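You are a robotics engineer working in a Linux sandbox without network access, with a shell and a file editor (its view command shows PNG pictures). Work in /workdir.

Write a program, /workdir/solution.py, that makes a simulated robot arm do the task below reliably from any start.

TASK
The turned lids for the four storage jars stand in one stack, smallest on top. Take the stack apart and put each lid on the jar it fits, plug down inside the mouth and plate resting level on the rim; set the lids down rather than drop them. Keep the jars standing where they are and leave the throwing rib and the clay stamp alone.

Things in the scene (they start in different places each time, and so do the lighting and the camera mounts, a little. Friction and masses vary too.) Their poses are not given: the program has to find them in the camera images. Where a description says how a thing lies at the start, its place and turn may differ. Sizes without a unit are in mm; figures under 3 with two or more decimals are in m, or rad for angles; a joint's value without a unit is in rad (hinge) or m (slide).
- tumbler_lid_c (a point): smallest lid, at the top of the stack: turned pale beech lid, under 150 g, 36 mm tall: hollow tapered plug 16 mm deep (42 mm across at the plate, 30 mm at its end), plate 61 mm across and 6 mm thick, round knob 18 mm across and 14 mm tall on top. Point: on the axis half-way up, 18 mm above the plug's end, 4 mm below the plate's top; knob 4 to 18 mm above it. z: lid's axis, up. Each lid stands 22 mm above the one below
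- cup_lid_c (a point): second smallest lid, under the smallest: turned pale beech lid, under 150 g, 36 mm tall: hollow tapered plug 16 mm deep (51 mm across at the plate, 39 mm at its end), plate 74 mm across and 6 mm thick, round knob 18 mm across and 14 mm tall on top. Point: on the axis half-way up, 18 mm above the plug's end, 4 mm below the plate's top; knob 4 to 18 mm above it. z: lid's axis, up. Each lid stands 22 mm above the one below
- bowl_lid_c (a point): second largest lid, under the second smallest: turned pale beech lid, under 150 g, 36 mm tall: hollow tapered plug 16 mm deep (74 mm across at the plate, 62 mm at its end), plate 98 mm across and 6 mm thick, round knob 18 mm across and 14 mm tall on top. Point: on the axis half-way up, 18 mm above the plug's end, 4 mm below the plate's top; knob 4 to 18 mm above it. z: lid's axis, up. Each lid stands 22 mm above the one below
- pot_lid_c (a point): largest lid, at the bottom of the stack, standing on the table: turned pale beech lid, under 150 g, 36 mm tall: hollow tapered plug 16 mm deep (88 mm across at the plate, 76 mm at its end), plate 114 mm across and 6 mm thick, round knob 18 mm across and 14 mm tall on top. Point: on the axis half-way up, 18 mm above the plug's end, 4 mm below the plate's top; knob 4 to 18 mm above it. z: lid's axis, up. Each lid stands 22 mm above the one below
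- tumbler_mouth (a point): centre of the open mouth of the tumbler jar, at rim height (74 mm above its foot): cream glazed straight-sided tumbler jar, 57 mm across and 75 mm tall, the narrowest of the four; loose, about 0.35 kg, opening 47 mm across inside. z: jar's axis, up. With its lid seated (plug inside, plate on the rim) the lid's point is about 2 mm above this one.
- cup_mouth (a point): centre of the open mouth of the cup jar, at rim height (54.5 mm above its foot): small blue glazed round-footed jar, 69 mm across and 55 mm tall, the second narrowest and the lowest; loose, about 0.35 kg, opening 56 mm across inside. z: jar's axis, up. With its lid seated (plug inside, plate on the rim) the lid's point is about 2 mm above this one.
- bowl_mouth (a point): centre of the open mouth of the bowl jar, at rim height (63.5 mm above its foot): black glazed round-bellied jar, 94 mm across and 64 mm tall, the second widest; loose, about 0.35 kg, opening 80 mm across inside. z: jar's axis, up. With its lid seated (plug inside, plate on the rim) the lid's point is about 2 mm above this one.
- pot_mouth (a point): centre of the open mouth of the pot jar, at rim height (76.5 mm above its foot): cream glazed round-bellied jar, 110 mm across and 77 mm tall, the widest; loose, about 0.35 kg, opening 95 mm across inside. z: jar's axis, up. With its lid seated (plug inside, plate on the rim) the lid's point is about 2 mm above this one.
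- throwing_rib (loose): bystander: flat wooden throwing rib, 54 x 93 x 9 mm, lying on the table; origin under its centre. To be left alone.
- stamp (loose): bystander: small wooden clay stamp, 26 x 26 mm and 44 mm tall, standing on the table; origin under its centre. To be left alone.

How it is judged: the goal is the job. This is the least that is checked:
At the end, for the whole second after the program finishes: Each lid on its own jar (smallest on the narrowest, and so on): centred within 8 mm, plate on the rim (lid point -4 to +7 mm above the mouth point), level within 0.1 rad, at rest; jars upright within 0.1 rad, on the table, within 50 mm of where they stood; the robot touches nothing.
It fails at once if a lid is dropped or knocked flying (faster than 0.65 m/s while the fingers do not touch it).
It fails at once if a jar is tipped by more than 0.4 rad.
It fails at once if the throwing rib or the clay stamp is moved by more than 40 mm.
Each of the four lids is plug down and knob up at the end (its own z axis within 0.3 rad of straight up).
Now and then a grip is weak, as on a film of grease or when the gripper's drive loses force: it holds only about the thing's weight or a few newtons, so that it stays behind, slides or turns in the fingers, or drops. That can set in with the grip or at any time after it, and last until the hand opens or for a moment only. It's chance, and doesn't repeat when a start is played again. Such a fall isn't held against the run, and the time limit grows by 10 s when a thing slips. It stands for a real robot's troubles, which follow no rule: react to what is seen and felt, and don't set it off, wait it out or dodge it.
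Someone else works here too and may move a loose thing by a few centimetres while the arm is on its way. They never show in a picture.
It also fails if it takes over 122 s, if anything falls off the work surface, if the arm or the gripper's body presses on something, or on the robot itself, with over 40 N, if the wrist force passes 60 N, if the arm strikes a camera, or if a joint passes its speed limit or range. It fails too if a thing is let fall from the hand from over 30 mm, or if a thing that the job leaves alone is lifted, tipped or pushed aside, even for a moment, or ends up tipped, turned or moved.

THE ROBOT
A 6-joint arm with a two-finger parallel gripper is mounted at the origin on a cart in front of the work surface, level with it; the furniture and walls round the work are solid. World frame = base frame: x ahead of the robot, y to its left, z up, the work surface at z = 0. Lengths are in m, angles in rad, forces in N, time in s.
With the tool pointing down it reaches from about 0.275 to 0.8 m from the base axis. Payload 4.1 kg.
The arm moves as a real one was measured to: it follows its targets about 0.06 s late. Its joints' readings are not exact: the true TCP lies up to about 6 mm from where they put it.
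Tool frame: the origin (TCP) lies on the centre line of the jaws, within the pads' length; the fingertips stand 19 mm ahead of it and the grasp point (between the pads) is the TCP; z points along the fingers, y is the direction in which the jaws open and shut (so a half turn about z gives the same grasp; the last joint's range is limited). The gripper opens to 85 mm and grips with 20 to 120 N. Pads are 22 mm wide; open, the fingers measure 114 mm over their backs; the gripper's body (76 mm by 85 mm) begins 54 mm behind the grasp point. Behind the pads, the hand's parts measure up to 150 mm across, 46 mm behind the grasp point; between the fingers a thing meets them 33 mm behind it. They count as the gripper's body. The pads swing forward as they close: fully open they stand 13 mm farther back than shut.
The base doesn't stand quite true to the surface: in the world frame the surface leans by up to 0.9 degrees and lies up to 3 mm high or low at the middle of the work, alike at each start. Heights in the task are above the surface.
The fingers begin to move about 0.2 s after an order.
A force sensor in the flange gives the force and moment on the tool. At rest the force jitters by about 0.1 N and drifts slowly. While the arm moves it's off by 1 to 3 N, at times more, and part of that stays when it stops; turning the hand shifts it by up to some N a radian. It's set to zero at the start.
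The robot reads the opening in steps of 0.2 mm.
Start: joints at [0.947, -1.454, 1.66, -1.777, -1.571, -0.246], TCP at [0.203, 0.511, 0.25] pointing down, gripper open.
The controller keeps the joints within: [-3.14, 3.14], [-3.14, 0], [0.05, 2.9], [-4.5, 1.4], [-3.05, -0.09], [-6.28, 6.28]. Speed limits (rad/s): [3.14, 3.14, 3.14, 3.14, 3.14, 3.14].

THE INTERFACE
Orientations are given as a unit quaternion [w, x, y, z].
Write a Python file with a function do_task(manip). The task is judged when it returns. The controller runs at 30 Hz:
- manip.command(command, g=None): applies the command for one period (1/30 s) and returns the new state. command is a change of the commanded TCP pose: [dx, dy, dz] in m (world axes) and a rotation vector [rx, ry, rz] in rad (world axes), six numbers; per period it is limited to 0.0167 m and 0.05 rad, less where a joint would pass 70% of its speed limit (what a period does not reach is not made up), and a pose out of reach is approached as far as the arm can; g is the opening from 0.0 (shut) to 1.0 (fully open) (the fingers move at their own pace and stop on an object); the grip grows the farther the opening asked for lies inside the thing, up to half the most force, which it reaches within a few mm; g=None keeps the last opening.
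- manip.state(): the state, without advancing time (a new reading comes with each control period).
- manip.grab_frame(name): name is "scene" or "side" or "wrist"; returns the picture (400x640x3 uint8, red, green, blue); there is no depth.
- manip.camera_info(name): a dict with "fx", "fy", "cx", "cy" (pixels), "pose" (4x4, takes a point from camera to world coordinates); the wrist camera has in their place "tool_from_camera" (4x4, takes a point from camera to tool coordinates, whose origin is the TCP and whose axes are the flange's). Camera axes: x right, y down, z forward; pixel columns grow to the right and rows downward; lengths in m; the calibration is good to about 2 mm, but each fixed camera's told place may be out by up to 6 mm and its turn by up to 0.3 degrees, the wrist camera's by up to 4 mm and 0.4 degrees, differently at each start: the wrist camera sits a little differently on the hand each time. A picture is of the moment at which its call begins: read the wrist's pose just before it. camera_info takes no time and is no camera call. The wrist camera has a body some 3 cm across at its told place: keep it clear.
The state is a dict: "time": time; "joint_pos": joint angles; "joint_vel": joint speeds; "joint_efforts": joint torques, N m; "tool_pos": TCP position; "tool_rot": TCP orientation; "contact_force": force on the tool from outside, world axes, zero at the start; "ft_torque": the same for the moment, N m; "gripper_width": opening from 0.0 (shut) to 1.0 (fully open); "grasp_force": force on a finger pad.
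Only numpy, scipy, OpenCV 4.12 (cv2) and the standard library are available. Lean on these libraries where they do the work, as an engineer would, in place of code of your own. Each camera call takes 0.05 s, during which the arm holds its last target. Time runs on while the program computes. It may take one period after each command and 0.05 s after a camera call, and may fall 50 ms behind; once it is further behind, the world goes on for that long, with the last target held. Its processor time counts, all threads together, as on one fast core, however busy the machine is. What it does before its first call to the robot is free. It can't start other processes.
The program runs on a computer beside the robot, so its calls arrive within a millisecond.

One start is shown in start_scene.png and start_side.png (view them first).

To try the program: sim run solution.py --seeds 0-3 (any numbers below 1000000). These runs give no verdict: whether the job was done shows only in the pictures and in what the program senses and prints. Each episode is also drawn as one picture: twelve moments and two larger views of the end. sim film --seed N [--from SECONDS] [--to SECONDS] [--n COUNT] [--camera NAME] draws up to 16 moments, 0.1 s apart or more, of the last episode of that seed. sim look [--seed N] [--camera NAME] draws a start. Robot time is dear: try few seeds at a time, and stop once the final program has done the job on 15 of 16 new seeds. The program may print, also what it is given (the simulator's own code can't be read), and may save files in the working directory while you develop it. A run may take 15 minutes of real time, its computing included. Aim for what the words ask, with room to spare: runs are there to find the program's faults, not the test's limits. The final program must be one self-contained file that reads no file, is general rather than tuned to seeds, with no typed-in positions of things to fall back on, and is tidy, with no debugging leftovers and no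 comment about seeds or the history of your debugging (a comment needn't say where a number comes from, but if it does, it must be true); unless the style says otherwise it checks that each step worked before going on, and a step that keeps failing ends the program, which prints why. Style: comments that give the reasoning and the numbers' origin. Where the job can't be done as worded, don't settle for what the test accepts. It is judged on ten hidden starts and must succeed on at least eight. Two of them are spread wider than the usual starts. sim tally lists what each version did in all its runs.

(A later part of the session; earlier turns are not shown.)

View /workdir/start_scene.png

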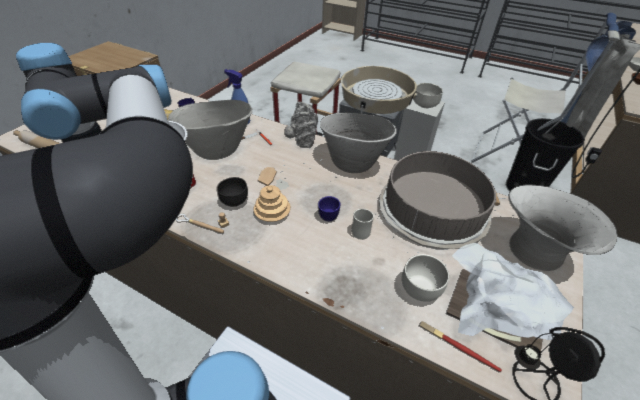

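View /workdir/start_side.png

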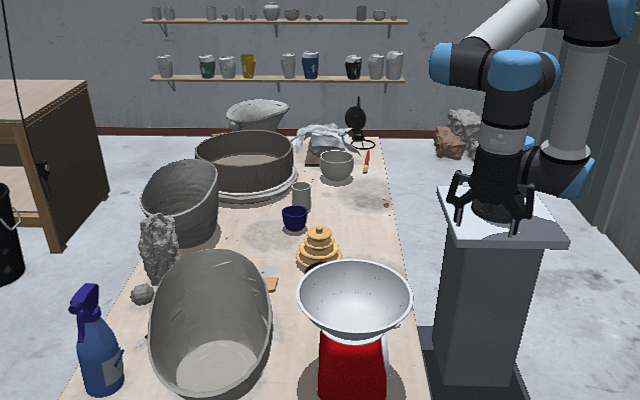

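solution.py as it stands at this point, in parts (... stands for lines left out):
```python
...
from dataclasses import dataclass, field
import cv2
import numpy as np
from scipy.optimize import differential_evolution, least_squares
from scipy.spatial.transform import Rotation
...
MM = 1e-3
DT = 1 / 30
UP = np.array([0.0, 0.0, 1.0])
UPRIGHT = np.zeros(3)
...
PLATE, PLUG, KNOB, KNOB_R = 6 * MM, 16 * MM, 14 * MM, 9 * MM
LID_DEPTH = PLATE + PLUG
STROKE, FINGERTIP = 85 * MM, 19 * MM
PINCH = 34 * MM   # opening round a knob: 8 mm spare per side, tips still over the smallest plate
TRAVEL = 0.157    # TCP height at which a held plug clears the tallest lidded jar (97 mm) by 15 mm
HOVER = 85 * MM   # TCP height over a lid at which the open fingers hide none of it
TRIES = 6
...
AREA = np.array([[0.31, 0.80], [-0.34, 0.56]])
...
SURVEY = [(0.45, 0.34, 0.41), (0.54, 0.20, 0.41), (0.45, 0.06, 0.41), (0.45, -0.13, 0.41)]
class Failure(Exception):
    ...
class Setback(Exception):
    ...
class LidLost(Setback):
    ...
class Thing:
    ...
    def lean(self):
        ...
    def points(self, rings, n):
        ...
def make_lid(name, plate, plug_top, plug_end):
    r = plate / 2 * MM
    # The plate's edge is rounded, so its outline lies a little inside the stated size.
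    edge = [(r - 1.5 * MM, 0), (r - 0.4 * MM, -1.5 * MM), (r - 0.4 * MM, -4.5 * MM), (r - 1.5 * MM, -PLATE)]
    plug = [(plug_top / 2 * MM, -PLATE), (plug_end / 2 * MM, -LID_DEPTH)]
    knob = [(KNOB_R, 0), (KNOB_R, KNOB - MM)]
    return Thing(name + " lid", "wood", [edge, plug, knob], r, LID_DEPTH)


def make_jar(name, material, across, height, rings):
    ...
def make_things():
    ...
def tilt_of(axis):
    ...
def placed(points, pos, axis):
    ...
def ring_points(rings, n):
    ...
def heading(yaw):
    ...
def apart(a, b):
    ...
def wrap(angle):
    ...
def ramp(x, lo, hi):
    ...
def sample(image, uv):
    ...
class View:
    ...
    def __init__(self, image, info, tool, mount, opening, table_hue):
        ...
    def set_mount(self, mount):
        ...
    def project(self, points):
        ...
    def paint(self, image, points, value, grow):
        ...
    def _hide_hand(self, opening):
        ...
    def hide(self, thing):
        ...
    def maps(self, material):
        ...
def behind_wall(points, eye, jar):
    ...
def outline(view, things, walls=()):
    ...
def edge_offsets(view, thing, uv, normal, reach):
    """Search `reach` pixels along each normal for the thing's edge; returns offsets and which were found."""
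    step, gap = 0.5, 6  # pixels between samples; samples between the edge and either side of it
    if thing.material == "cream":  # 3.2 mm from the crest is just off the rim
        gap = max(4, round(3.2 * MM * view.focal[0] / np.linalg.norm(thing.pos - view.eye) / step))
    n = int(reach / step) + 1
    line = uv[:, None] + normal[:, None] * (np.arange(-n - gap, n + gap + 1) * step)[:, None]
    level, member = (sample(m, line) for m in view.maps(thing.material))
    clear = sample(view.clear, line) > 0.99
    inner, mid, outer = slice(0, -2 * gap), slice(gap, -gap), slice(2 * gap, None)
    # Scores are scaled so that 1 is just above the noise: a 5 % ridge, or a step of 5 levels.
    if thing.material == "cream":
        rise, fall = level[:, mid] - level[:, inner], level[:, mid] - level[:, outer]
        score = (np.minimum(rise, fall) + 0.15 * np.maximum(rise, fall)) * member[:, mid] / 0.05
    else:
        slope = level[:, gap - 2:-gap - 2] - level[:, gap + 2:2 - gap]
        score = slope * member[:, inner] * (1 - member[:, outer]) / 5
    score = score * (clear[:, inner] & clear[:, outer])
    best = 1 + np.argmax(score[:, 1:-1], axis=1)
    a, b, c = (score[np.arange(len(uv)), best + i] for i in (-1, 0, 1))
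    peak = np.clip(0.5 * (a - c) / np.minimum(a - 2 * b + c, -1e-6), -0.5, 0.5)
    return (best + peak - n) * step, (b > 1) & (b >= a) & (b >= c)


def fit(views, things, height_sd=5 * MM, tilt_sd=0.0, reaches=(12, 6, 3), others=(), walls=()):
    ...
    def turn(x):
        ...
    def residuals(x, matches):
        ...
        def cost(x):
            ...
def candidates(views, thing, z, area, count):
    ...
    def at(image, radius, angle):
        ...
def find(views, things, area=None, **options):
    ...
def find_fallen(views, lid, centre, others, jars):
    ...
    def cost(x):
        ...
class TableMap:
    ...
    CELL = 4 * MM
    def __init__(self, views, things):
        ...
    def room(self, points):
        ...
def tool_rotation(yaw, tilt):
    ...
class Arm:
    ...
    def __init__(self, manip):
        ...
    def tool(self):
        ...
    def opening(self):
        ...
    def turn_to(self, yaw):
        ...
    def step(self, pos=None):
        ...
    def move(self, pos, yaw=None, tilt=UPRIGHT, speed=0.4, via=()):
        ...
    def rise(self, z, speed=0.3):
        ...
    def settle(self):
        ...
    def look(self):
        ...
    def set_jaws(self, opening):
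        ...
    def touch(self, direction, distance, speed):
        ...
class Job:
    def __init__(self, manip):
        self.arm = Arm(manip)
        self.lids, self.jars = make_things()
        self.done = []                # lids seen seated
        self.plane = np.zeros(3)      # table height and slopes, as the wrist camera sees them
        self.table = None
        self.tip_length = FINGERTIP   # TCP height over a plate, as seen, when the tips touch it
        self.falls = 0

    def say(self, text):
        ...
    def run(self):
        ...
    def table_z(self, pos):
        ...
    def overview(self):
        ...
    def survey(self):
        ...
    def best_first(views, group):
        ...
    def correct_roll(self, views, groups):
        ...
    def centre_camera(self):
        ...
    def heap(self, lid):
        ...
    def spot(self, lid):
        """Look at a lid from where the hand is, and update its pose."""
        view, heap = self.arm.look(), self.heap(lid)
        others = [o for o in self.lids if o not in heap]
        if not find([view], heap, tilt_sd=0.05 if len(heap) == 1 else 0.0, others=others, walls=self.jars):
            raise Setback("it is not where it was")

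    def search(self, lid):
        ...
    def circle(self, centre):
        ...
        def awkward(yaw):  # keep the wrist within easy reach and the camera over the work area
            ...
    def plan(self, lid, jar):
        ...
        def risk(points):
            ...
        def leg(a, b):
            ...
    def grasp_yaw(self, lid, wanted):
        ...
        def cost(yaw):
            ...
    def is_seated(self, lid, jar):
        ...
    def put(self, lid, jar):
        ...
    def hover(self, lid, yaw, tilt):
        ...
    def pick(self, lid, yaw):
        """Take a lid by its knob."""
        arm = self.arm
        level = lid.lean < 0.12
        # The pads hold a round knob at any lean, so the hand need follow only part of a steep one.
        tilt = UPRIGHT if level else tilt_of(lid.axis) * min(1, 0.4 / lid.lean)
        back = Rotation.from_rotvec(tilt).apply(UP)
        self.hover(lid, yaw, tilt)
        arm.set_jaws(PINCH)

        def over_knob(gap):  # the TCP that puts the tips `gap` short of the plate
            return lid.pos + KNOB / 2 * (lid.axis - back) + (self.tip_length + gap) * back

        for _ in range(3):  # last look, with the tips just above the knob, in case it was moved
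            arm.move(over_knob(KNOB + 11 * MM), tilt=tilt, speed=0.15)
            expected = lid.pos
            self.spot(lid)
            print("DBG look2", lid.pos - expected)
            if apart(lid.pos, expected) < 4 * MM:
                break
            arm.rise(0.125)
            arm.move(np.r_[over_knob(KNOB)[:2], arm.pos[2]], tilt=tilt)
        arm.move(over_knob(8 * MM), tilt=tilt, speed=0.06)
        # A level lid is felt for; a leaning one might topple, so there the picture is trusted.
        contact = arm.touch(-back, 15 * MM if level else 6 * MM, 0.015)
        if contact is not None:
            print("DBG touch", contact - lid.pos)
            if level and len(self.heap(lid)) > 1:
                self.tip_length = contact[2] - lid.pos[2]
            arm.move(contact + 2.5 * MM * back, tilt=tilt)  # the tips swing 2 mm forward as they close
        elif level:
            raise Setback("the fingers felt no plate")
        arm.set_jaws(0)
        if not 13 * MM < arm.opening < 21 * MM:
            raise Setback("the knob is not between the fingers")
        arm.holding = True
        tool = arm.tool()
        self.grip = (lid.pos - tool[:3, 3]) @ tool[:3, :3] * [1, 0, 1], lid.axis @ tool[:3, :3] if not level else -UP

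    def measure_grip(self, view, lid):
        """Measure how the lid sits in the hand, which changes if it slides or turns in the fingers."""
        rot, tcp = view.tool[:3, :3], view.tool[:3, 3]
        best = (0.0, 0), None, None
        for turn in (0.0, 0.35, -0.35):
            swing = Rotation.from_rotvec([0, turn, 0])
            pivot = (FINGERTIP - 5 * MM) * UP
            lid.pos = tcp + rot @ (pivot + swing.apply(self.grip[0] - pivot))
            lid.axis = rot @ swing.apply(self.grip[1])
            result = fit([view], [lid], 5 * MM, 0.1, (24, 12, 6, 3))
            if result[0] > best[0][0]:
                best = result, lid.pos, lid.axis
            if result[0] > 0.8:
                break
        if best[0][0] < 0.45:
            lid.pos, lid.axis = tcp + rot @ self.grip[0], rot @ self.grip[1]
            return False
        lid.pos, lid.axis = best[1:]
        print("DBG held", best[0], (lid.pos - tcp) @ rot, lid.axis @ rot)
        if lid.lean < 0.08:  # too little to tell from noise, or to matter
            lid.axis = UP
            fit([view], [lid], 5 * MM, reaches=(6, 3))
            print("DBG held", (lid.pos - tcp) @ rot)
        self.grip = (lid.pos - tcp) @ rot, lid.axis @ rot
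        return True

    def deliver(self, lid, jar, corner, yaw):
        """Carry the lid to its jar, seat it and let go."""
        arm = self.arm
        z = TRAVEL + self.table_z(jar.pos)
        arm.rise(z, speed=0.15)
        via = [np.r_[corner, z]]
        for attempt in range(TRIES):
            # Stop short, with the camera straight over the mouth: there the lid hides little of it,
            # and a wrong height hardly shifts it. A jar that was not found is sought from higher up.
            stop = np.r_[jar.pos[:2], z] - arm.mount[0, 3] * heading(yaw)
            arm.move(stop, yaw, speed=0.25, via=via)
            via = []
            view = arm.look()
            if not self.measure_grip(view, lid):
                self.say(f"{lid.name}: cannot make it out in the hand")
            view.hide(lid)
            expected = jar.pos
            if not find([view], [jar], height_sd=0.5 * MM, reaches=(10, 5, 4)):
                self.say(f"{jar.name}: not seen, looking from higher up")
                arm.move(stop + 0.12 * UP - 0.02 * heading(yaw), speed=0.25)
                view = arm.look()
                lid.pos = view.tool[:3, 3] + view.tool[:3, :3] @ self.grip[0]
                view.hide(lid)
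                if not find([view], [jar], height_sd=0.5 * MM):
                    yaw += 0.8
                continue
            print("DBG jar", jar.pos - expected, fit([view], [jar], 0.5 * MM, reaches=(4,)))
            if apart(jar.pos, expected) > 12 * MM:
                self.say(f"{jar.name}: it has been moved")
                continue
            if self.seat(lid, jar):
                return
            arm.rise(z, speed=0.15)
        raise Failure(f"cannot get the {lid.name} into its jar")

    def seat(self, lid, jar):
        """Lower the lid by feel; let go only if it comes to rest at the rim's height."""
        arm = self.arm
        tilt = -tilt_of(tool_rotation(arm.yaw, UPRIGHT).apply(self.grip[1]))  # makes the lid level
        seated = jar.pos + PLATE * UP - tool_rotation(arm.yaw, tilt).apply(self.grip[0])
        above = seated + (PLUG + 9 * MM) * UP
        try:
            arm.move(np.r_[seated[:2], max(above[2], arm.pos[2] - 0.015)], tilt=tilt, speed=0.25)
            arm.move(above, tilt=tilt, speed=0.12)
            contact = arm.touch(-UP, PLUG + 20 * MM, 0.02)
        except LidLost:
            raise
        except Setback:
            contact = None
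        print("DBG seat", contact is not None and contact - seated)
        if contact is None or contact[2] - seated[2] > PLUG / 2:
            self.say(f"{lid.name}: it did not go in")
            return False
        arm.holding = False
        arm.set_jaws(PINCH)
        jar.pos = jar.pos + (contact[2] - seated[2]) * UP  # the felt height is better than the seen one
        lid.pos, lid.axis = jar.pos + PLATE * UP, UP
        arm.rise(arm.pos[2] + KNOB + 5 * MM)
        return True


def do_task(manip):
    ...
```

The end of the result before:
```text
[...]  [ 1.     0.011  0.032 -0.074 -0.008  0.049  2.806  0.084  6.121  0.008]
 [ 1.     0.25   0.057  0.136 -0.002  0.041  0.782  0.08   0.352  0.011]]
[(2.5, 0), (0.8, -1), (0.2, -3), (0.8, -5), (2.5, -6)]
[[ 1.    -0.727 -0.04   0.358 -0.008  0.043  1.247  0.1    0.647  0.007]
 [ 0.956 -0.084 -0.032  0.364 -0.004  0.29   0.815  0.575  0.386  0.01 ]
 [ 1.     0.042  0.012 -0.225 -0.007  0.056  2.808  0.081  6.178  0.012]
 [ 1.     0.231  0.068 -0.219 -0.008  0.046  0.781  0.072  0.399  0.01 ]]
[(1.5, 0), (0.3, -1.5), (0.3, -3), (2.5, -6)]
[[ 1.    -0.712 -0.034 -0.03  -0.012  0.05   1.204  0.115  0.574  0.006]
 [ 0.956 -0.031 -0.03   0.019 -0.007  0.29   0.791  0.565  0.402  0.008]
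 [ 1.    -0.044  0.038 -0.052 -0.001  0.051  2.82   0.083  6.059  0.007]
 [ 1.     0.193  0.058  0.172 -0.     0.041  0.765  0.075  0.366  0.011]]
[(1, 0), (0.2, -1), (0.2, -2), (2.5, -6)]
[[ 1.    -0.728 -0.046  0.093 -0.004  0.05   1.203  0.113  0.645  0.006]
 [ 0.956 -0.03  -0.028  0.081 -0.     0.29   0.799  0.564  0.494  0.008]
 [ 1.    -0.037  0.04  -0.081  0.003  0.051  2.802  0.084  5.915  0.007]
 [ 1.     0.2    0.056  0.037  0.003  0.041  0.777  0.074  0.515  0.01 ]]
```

```bash
cd /workdir; python3 - <<'E'
s=open('solution.py').read()
def rep(a,b):
    global s
    assert s.count(a)==1,a
    s=s.replace(a,b)
rep("""    # The plate's edge is rounded, so its outline lies a little inside the stated size.
    edge = [(r - 1.5 * MM, 0), (r - 0.4 * MM, -1.5 * MM), (r - 0.4 * MM, -4.5 * MM), (r - 1.5 * MM, -PLATE)]
""","""    # The plate's edge is rounded; this profile was fitted to pictures of lids held level.
    edge = [(r - 1.2 * MM, 0), (r - 0.2 * MM, -1.2 * MM), (r - 0.2 * MM, -2.5 * MM), (r - 2.5 * MM, -PLATE)]
""")
a=s.index("    def measure_grip");b=s.index("    def seat(")
s=s[:a]+'''    def measure_grip(self, view, lid):
        """Measure how the lid sits in the hand, which changes if it slides or turns in the fingers."""
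        rot, tcp = view.tool[:3, :3], view.tool[:3, 3]
        others = [o for o in self.lids if o is not lid]
        offset, axis = self.grip
        pivot = (FINGERTIP - 5 * MM) * UP  # where the pads hold the knob
        best = 0.5
        for turn, slide in [(0, 0)] + [(t, s) for t in (0, 0.25, -0.25, 0.5, -0.5) for s in (0, 7 * MM)]:
            swing = Rotation.from_rotvec([0, turn, 0])
            lid.pos = tcp + rot @ (pivot + swing.apply(offset + slide * UP - pivot))
            lid.axis = rot @ swing.apply(axis)
            unmoved = best == 0.5 and turn == slide == 0
            share, count = fit([view], [lid], 3 * MM, 0.03 if unmoved else 0.1, (9, 5, 3), others)
            seen, up = (lid.pos - tcp) @ rot, lid.axis @ rot
            # Between flat pads it can neither shift nor lean towards a pad, nor climb past the tips.
            possible = abs(seen[1]) < 4 * MM and abs(up[1]) < 0.08 and seen[2] > self.tip_length - 4 * MM
            print("DBG held", share, count, seen, up, possible)
            if possible and count >= 12 and share > best:
                best, self.grip = share, (seen, up if lid.lean > 0.06 else -UP)  # less is noise
                if share > 0.8:
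                    break
        self.follow_hand(view, lid)

    def follow_hand(self, view, lid):
        """Put the held lid where the hand has it in this view, and mask it out."""
        lid.pos = view.tool[:3, 3] + view.tool[:3, :3] @ self.grip[0]
        lid.axis = view.tool[:3, :3] @ self.grip[1]
        view.hide(lid)

    def deliver(self, lid, jar, corner, yaw):
        """Carry the lid to its jar, seat it and let go."""
        arm = self.arm
        z = TRAVEL + self.table_z(jar.pos)
        via = [np.r_[corner, z]]
        for _ in range(TRIES):
            try:
                arm.rise(z, speed=0.15)
                # Stop short, with the camera straight over the mouth: there the lid hides little
                # of it, and an error in height does not shift it.
                stop = np.r_[jar.pos[:2], z] - arm.mount[0, 3] * heading(yaw)
                arm.move(stop, yaw, speed=0.25, via=via)
                via = []
                view = arm.look()
                self.measure_grip(view, lid)
                expected = jar.pos
                if not find([view], [jar], height_sd=0.5 * MM, reaches=(10, 5, 4)):
                    arm.move(stop + 0.14 * UP - 0.02 * heading(yaw), speed=0.25)
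                    view = arm.look()
                    self.follow_hand(view, lid)
                    if not find([view], [jar], height_sd=0.5 * MM):
                        yaw += 0.8  # other light and another background may help
                    raise Setback("its jar needed a look from higher up")
                print("DBG jar", jar.pos - expected, fit([view], [jar], 0.5 * MM, reaches=(4,)))
                if apart(jar.pos, expected) > 12 * MM:
                    raise Setback("its jar has been moved")
                self.seat(lid, jar)
                return
            except Setback as why:
                if not arm.holding:
                    raise
                self.say(f"{lid.name}: {why}")
        arm.rise(z, speed=0.15)
        raise Failure(f"cannot get the {lid.name} into its jar")

'''+s[b:]
a=s.index("        above = seated + (PLUG");b=s.index("        arm.holding = False\n        arm.set_jaws(PINCH)")
s=s[:a]+'''        above = seated + (PLUG + 11 * MM) * UP
        arm.move(np.r_[seated[:2], max(above[2], arm.pos[2] - 0.015)], tilt=tilt, speed=0.25)
        arm.move(above, tilt=tilt, speed=0.1)
        contact = arm.touch(-UP, PLUG + 22 * MM, 0.02)
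        print("DBG seat", contact is not None and contact - seated)
        if contact is None or contact[2] - seated[2] > PLUG / 2:
            raise Setback("it did not go in")
'''+s[b:]
rep("""        arm.rise(arm.pos[2] + KNOB + 5 * MM)
        return True
""","""        arm.rise(arm.pos[2] + KNOB + 5 * MM)
""")
rep("tilt=tilt, speed=0.06)","tilt=tilt, speed=0.035)")
rep("""        self.falls = 0
""","""        self.grip = None              # the held lid's origin and axis, in the tool's frame
        self.falls = 0
""")
rep("""        others = [o for o in self.lids if o not in heap]
""","""        others = [o for o in self.lids if o not in heap]
        p0 = lid.pos
""")
rep("""            raise Setback("it is not where it was")
""","""            raise Setback("it is not where it was")
        if apart(p0, lid.pos) > 0.008: print("DBG MOVED", lid.pos - p0)
""")
open('solution.py','w').write(s)
E
cat > inj.py <<'E'


_rng = np.random.default_rng()
_step = Arm.step
_S = dict(t=None, n=0, until=-1)
def _istep(self, pos=None):
    t = self.state['time']
    if self.holding and _S['t'] is None:
        _S['t'] = t + _rng.uniform(0.4, 3.6) if (_S['n'] < 3 and _rng.random() < 0.6) else 1e9
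    if not self.holding: _S['t'] = None
    if self.holding and t > _S['t']:
        _S['t'] = 1e9; _S['n'] += 1; _S['until'] = t + 0.15; print('INJ drop', t, self.pos)
    j = self.jaws
    if t < _S['until']: self.jaws = 0.022
    try: _step(self, pos)
    finally: self.jaws = j
Arm.step = _istep
_del = Job.deliver
def _idel(self, lid, jar, *a):
    if _rng.random() < 0.3:
        d = heading(_rng.uniform(0, 6.3)) * 0.04; jar.pos = jar.pos + d; print('INJ jar', d)
    return _del(self, lid, jar, *a)
Job.deliver = _idel
_pk0 = Job.pick
def _ipick(self, lid, *a):
    if _rng.random() < 0.2:
        d = heading(_rng.uniform(0, 6.3)) * 0.04; print('INJ heap', d)
        for o in self.heap(lid): o.pos = o.pos + d
    return _pk0(self, lid, *a)
Job.pick = _ipick
E
cat solution.py inj.py rec.py > devi.py; sim run devi.py --seeds 11,20 > o2.txt; grep -vE "DBG (look2|seated|roll|offset)" o2.txt
```

```text
seed 11: ran (86.92 s, 1.7 s of it while the program computed)
  peaks (forces smoothed over 0.04 s; joint_speed as a share of its limit): {'wrist_N': 9.81, 'joint_speed': 0.68}
  printed:
     [ 0.9999 -0.0107  0.0016 -0.0004]
     [-0.0047 -0.3031  0.953  -0.1215]
     [ 0.      0.      0.      1.    ]] [-0.0023 -0.0018 -0.0013]
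    DBG touch [ 0.0001 -0.0001  0.0233]
    INJ jar [-0.0388  0.0096  0.    ]
    DBG held 1.0 36 [-0.0004 -0.0014  0.0265] [-0.0077 -0.0035 -1.    ] True
    DBG jar [ 0.0419 -0.0036  0.0001] (0.9375, 60)
    [ 13.0 s] tumbler lid: its jar has been moved
    DBG held 1.0 36 [-0.0005 -0.0014  0.0266] [-0.0077 -0.0038 -1.    ] True
    DBG jar [ 0.0005 -0.0002 -0.0002] (0.90625, 58)
    DBG seat [ 0.     -0.     -0.0034]
    [ 17.1 s] tumbler lid is seated
    DBG touch [ 0.0001 -0.0001  0.0236]
    DBG held 1.0 33 [ 0.0004 -0.0013  0.0258] [-0.007  -0.013  -0.9999] True
    DBG jar [ 0.0049  0.0069 -0.0001] (0.68, 34)
    DBG seat [ 0.     -0.     -0.0007]
    [ 27.2 s] cup lid is seated
    DBG touch [ 0.0001 -0.      0.0234]
    INJ drop 33.2 [ 0.4923 -0.1675  0.1447]
    [ 33.7 s] bowl lid: it slipped from the fingers
    [ 40.3 s] bowl lid found, leaning 0.02 rad
    DBG found [ 0.4936 -0.1676  0.0418] [ 0.014  -0.0161  0.9998] [ 0.4913 -0.1682  0.0203]
    DBG touch [ 0.0002 -0.0001  0.0232]
    DBG held 0.9166666666666666 33 [-0.0012 -0.0017  0.0258] [-0.0129 -0.0108 -0.9999] True
    DBG jar [0.0052 0.0074 0.0003] (0.7291666666666666, 35)
    DBG seat [ 0.    -0.    -0.002]
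    [ 52.7 s] bowl lid is seated
    DBG touch [-0.0001 -0.0001  0.0234]
    INJ jar [0.0069 0.0394 0.    ]
    INJ drop 59.7917 [ 0.5192 -0.0997  0.1544]
    [ 60.3 s] pot lid: it slipped from the fingers
    [ 67.3 s] pot lid found, leaning 0.02 rad
    DBG found [ 0.557  -0.028   0.0209] [-0.0161 -0.0096  0.9998] []
    DBG touch [-0.0001 -0.0001  0.0239]
    DBG held 1.0 38 [-0.0003 -0.0015  0.0265] [ 0.016  -0.006  -0.9999] True
    DBG jar [-0.0012 -0.0335  0.0004] (0.4857142857142857, 17)
    [ 75.6 s] pot lid: its jar has been moved
    DBG held 1.0 38 [-0.0002 -0.0015  0.0266] [ 0.0201 -0.0051 -0.9998] True
    [ 77.1 s] pot lid: its jar needed a look from higher up
    DBG held 1.0 38 [-0.0002 -0.0015  0.0266] [ 0.021  -0.0066 -0.9998] True
    DBG jar [0.0059 0.0055 0.0004] (0.4375, 14)
    DBG seat [-0.0001 -0.0001 -0.0008]
    [ 81.6 s] pot lid is seated
    [ 82.8 s] tumbler lid is seated
    [ 83.9 s] cup lid is seated
    [ 85.1 s] bowl lid is seated
    [ 85.6 s] all four lids are seated
    REC d/r_223615727.pkl
seed 20: ran (88.6 s, 1.87 s of it while the program computed)
  peaks (forces smoothed over 0.04 s; joint_speed as a share of its limit): {'wrist_N': 10.77, 'joint_speed': 0.69}
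  printed:
     [ 0.9999 -0.013   0.0014  0.0019]
     [-0.0053 -0.3031  0.953  -0.1215]
     [ 0.      0.      0.      1.    ]] [ 0.0009  0.0054 -0.0092]
    DBG touch [0.     0.     0.0213]
    INJ drop 12.6667 [0.641  0.1541 0.1602]
    [ 13.1 s] tumbler lid: it slipped from the fingers
    [ 20.2 s] tumbler lid found, leaning 0.01 rad
    DBG found [0.6176 0.084  0.0238] [ 0.0007 -0.0074  1.    ] [0.6459 0.1708 0.068 ]
    DBG touch [-0.     0.     0.021]
    INJ jar [ 0.0087 -0.039   0.    ]
    INJ drop 26.2333 [0.6189 0.0833 0.1606]
    [ 26.7 s] tumbler lid: it slipped from the fingers
    [ 33.8 s] tumbler lid found, leaning 0.02 rad
    DBG found [0.6261 0.0386 0.0235] [ 0.0145 -0.0132  0.9998] [0.6458 0.1708 0.0685]
    DBG touch [ 0.0001 -0.      0.0211]
    DBG held 1.0 34 [ 0.     -0.0004  0.0237] [ 0.0067  0.0081 -0.9999] True
    DBG jar [-0.0057  0.0382 -0.0003] (0.875, 56)
    [ 40.8 s] tumbler lid: its jar has been moved
    DBG held 1.0 34 [ 0.0002 -0.0003  0.0234] [ 0.0087 -0.0081 -0.9999] True
    DBG jar [-0.0001  0.0004 -0.0004] (0.84375, 54)
    DBG seat [ 0.0001 -0.     -0.0039]
    [ 45.1 s] tumbler lid is seated
    DBG touch [0.0001 0.     0.0202]
    INJ jar [ 0.0381 -0.0121  0.    ]
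    DBG held 1.0 32 [ 0.0001 -0.0005  0.0235] [ 0.0001 -0.007  -1.    ] True
    DBG jar [-0.036   0.0125  0.0001] (0.8787878787878788, 29)
    [ 51.5 s] cup lid: its jar has been moved
    DBG held 1.0 32 [ 0.     -0.0005  0.0241] [-0.0007 -0.0049 -1.    ] True
    DBG jar [ 0.0003  0.0006 -0.0003] (0.75, 48)
    DBG seat [ 0.      0.     -0.0027]
    [ 56.0 s] cup lid is seated
    DBG touch [ 0.0001 -0.      0.021 ]
    DBG held 1.0 34 [ 0.0009 -0.0004  0.0236] [ 0.0104  0.0094 -0.9999] True
    DBG jar [ 0.0033 -0.0001  0.0004] (0.9024390243902439, 37)
    INJ drop 63.1167 [0.5736 0.0186 0.1515]
    [ 63.6 s] bowl lid: it slipped from the fingers
    [ 70.7 s] bowl lid found, leaning 0.01 rad
    DBG found [ 0.5526 -0.0206  0.0696] [-0.0043  0.0131  0.9999] [0.6471 0.1704 0.0225]
    [ 71.2 s] bowl lid is seated
    DBG touch [ 0.     -0.      0.0208]
    INJ jar [ 0.0042 -0.0398  0.    ]
    DBG held 1.0 33 [ 0.0002 -0.0004  0.0233] [ 0.0124  0.0113 -0.9999] True
    DBG jar [-0.0003  0.0398 -0.0005] (1.0, 34)
    [ 78.7 s] pot lid: its jar has been moved
    DBG held 1.0 35 [ 0.0001 -0.0004  0.0237] [-0.0016  0.0049 -1.    ] True
    DBG jar [-0.0004  0.0023 -0.0001] (0.7666666666666667, 23)
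    DBG seat [-0.0001  0.     -0.0034]
    [ 83.0 s] pot lid is seated
    [ 83.9 s] tumbler lid is seated
    [ 85.5 s] cup lid is seated
    [ 86.8 s] bowl lid is seated
    [ 87.3 s] all four lids are seated
    REC d/r_223593779.pkl
seed 11 drawn, picture: /workdir/pics/film_21_11.png
seed 20 drawn, picture: /workdir/pics/film_21_20.png
2 run
```

```bash
cd /workdir; python3 -c "
import pickle,cv2,numpy as np
L,F=pickle.load(open('d/r_223615727.pkl','rb'))
I=[f[3][...,::-1] for f in F if 75<f[1]['time']<80]
print(len(I))
cv2.imwrite('m.png',cv2.resize(np.vstack([np.hstack(I[:2]),np.hstack(I[2:4])]),None,fx=1.5,fy=1.5))"
```

View /workdir/m.png

```text
4
```

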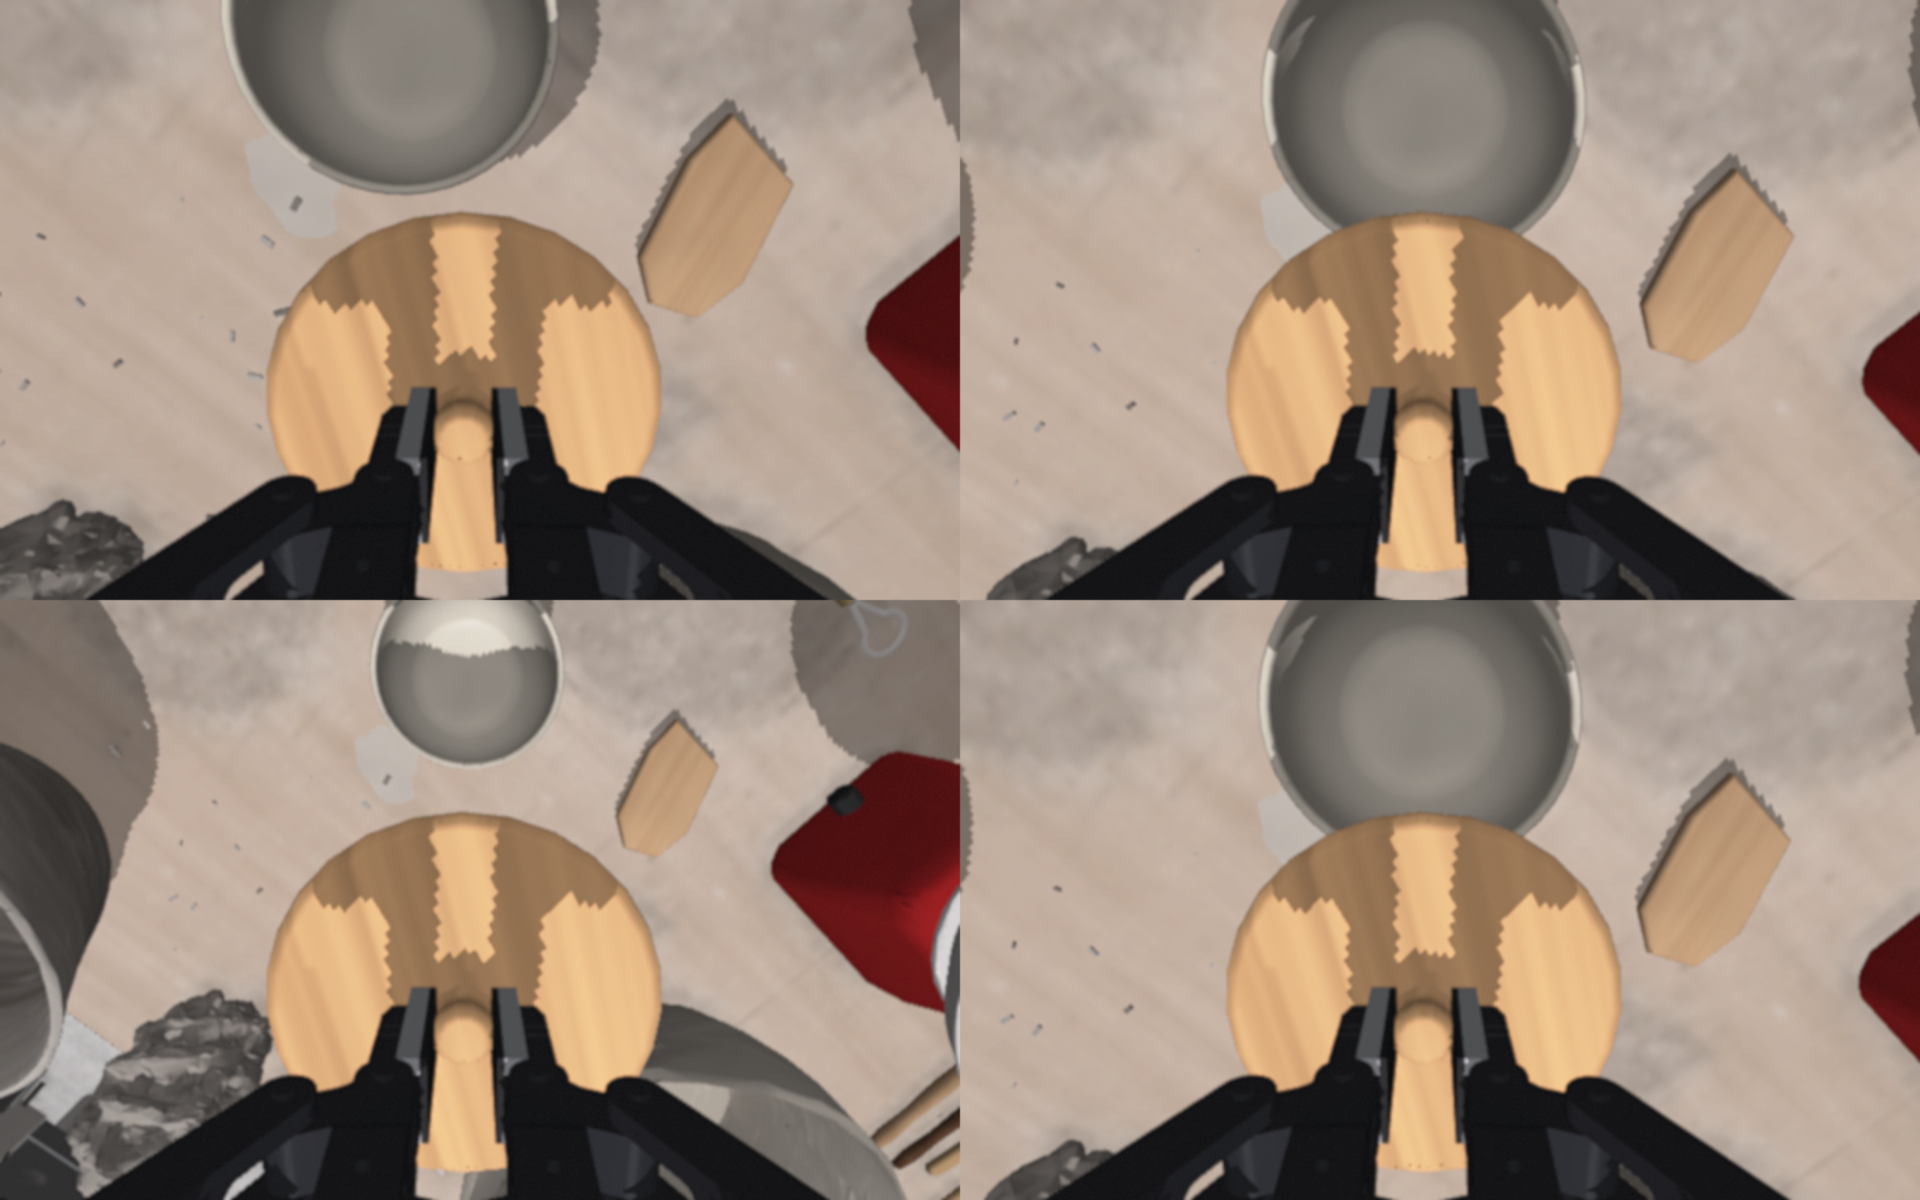

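```bash
cd /workdir; cp solution.py old.py; python3 - <<'E'
s=open('solution.py').read()
def rep(a,b):
    global s
    assert s.count(a)==1,a
    s=s.replace(a,b)
rep("""    if thing.material == "cream":
        rise, fall = level[:, mid] - level[:, inner], level[:, mid] - level[:, outer]
        score = (np.minimum(rise, fall) + 0.15 * np.maximum(rise, fall)) * member[:, mid] / 0.05
    else:
        slope = level[:, gap - 2:-gap - 2] - level[:, gap + 2:2 - gap]
""","""    slope = level[:, gap - 2:-gap - 2] - level[:, gap + 2:2 - gap]
    if thing.material == "cream":
        rise, fall = level[:, mid] - level[:, inner], level[:, mid] - level[:, outer]
        ridge = np.minimum(rise, fall) + 0.15 * np.maximum(rise, fall)
        # A shaded rim beside lit table is no ridge, but a flat shoulder with a warmer hue beyond it.
        hue = sample(view.hue, line)
        shoulder = (np.minimum(rise, 0.2) - 2 * abs(slope)) * ramp(hue[:, outer] - hue[:, mid], 0.01, 0.04) * (fall < 0)
        score = np.maximum(ridge, 0.6 * shoulder) * member[:, mid] / 0.05
    else:
""")
open('solution.py','w').write(s)
E
cat > t6.py <<'E'
import solution as S, old as O, pickle,glob,numpy as np,cv2
from scipy.spatial.transform import Rotation
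np.set_printoptions(precision=1,suppress=True)
for f in sorted(glob.glob('d/r_*'))[3:]:
    L,o=pickle.load(open(f,'rb'));h=None
    for n,(c,s,i,im) in enumerate(o):
        T=np.eye(4);T[:3,:3]=Rotation.from_quat(s['tool_rot'],scalar_first=True).as_matrix();T[:3,3]=s['tool_pos']
        if n==0: h=S.View(im,i,T,i['tool_from_camera'],.085,None).table_hue
        if s['grasp_force']>20:
          for k in (0,3):
            R=[]
            for M in (O,S):
                v=M.View(im,i,T,i['tool_from_camera'],.015,h);lids,jars=M.make_things();j=jars[k]
                lids[k].pos=T[:3,3]-[0,0,.024];v.hide(lids[k])
                j.pos=np.r_[v.eye[:2],j.height]
                ok=M.find([v],[j],height_sd=.002,reaches=(10,5,4));R.append((ok,M.fit([v],[j],.0005,reaches=(4,)),j.pos*1e3))
            if R[0][0] or R[1][0]: print(f[4:],'%.0f'%s['time'],k,'%.2f %d -> %.2f %d'%(*R[0][1],*R[1][1]),R[0][0],R[1][0],R[1][2]-R[0][2],'off',R[1][2][:2]-v.eye[:2]*1e3)
E
python3 t6.py
```

```text
222953468.pkl 46 3 0.89 25 -> 0.89 25 True True [0. 0. 0.] off [-1.   0.3]
222955367.pkl 13 0 0.72 46 -> 0.72 46 True True [-0. -0.  0.] off [-2.8  4.3]
222955367.pkl 47 3 0.83 24 -> 0.86 25 True True [0. 0. 0.] off [-0.5  2.4]
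222955430.pkl 13 0 0.89 57 -> 0.89 57 True True [0. 0. 0.] off [2.5 3.9]
222955430.pkl 24 0 0.52 33 -> 0.52 33 True True [0. 0. 0.] off [  1.6 -19.2]
222955430.pkl 48 3 0.66 19 -> 0.66 19 True True [0. 0. 0.] off [3.  2.5]
223008587.pkl 14 0 0.88 56 -> 0.88 56 True True [0. 0. 0.] off [2.9 4.2]
223008587.pkl 34 3 0.46 13 -> 0.46 13 True True [0. 0. 0.] off [-4.8 -0.6]
223008587.pkl 58 3 0.82 23 -> 0.82 23 True True [0. 0. 0.] off [ 4.  -1.1]
223135745.pkl 14 0 0.86 55 -> 0.86 55 True True [-0.  0. -0.] off [0.5 4.6]
223135745.pkl 45 3 0.79 22 -> 0.75 21 True True [-0.  -0.1  0. ] off [-0.3  3.3]
223136287.pkl 14 0 0.80 51 -> 0.84 54 True True [ 0.1 -0.1  0.5] off [-0.5  1.6]
223136287.pkl 47 3 0.71 20 -> 0.86 25 True True [-1.4 -1.4 -3.3] off [-1.3 -0.5]
223140973.pkl 16 0 0.88 56 -> 0.88 56 True True [0. 0. 0.] off [ 3.3 -2.4]
223140973.pkl 50 3 0.90 26 -> 0.90 26 True True [0. 0. 0.] off [-0.4 -2.3]
223222796.pkl 13 0 0.92 56 -> 0.92 56 True True [ 0.  0. -0.] off [3.3 5.4]
223222796.pkl 60 3 1.00 27 -> 1.00 27 True True [0. 0. 0.] off [4.  4.9]
223222796.pkl 63 3 0.96 27 -> 0.96 27 True True [0. 0. 0.] off [-0.2  0.4]
223222796.pkl 65 3 0.96 27 -> 0.96 27 True True [0. 0. 0.] off [-0.2  0.3]
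223222796.pkl 68 3 0.93 26 -> 0.93 26 True True [0. 0. 0.] off [-0.3  0.4]
223222796.pkl 70 3 0.96 27 -> 0.96 27 True True [0. 0. 0.] off [-0.2  0.4]
223222796.pkl 73 3 0.96 27 -> 0.96 27 True True [0. 0. 0.] off [-0.3  0.3]
223237570.pkl 13 0 0.84 54 -> 0.84 54 True True [0. 0. 0.] off [2.3 3.4]
223237570.pkl 45 3 0.79 23 -> 0.79 23 True True [ 0. -0. -0.] off [0.8 1.1]
223244599.pkl 13 0 0.89 57 -> 0.89 57 True True [0. 0. 0.] off [ 6.8 -1.3]
223244599.pkl 46 3 0.97 28 -> 0.97 28 True True [0. 0. 0.] off [1.9 3.5]
223251741.pkl 13 0 0.86 55 -> 0.86 55 True True [0. 0. 0.] off [ 9.9 -6.7]
223319117.pkl 14 0 0.91 58 -> 0.91 58 True True [0. 0. 0.] off [2.  2.5]
223319117.pkl 46 3 0.93 26 -> 0.93 26 True True [0. 0. 0.] off [2.  2.9]
223593779.pkl 41 0 0.89 57 -> 0.89 57 True True [0. 0. 0.] off [-3.9 37.1]
223593779.pkl 41 0 0.86 55 -> 0.86 55 True True [0. 0. 0.] off [ 2.1 -1.3]
223593779.pkl 51 0 0.51 26 -> 0.51 26 True True [0. 0. 0.] off [-10.4  43. ]
223593779.pkl 52 0 0.53 34 -> 0.53 34 True True [0. 0. 0.] off [15.8 34.2]
223593779.pkl 79 3 1.00 33 -> 1.00 33 True True [0. 0. 0.] off [ 1.9 39.7]
223593779.pkl 79 3 0.83 24 -> 0.83 24 True True [0. 0. 0.] off [2.2 2.2]
223615727.pkl 13 0 0.95 61 -> 0.95 61 True True [0. 0. 0.] off [41.7 -3.2]
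223615727.pkl 14 0 0.89 57 -> 0.89 57 True True [0. 0. 0.] off [ 0.3 -0.1]
223615727.pkl 76 3 0.65 20 -> 0.81 25 True True [-0.4 -0.2  0.8] off [ -2.2 -34.9]
223615727.pkl 76 3 0.38 11 -> 0.81 22 True True [-1.  -1.1 -0. ] off [ 0.7 -0.5]
223615727.pkl 77 3 0.96 43 -> 0.96 43 True True [0. 0. 0.] off [-15.9 -15.3]
223615727.pkl 78 3 0.54 15 -> 0.83 24 True True [-0.7 -0.4  0.1] off [2.7 0.1]
```

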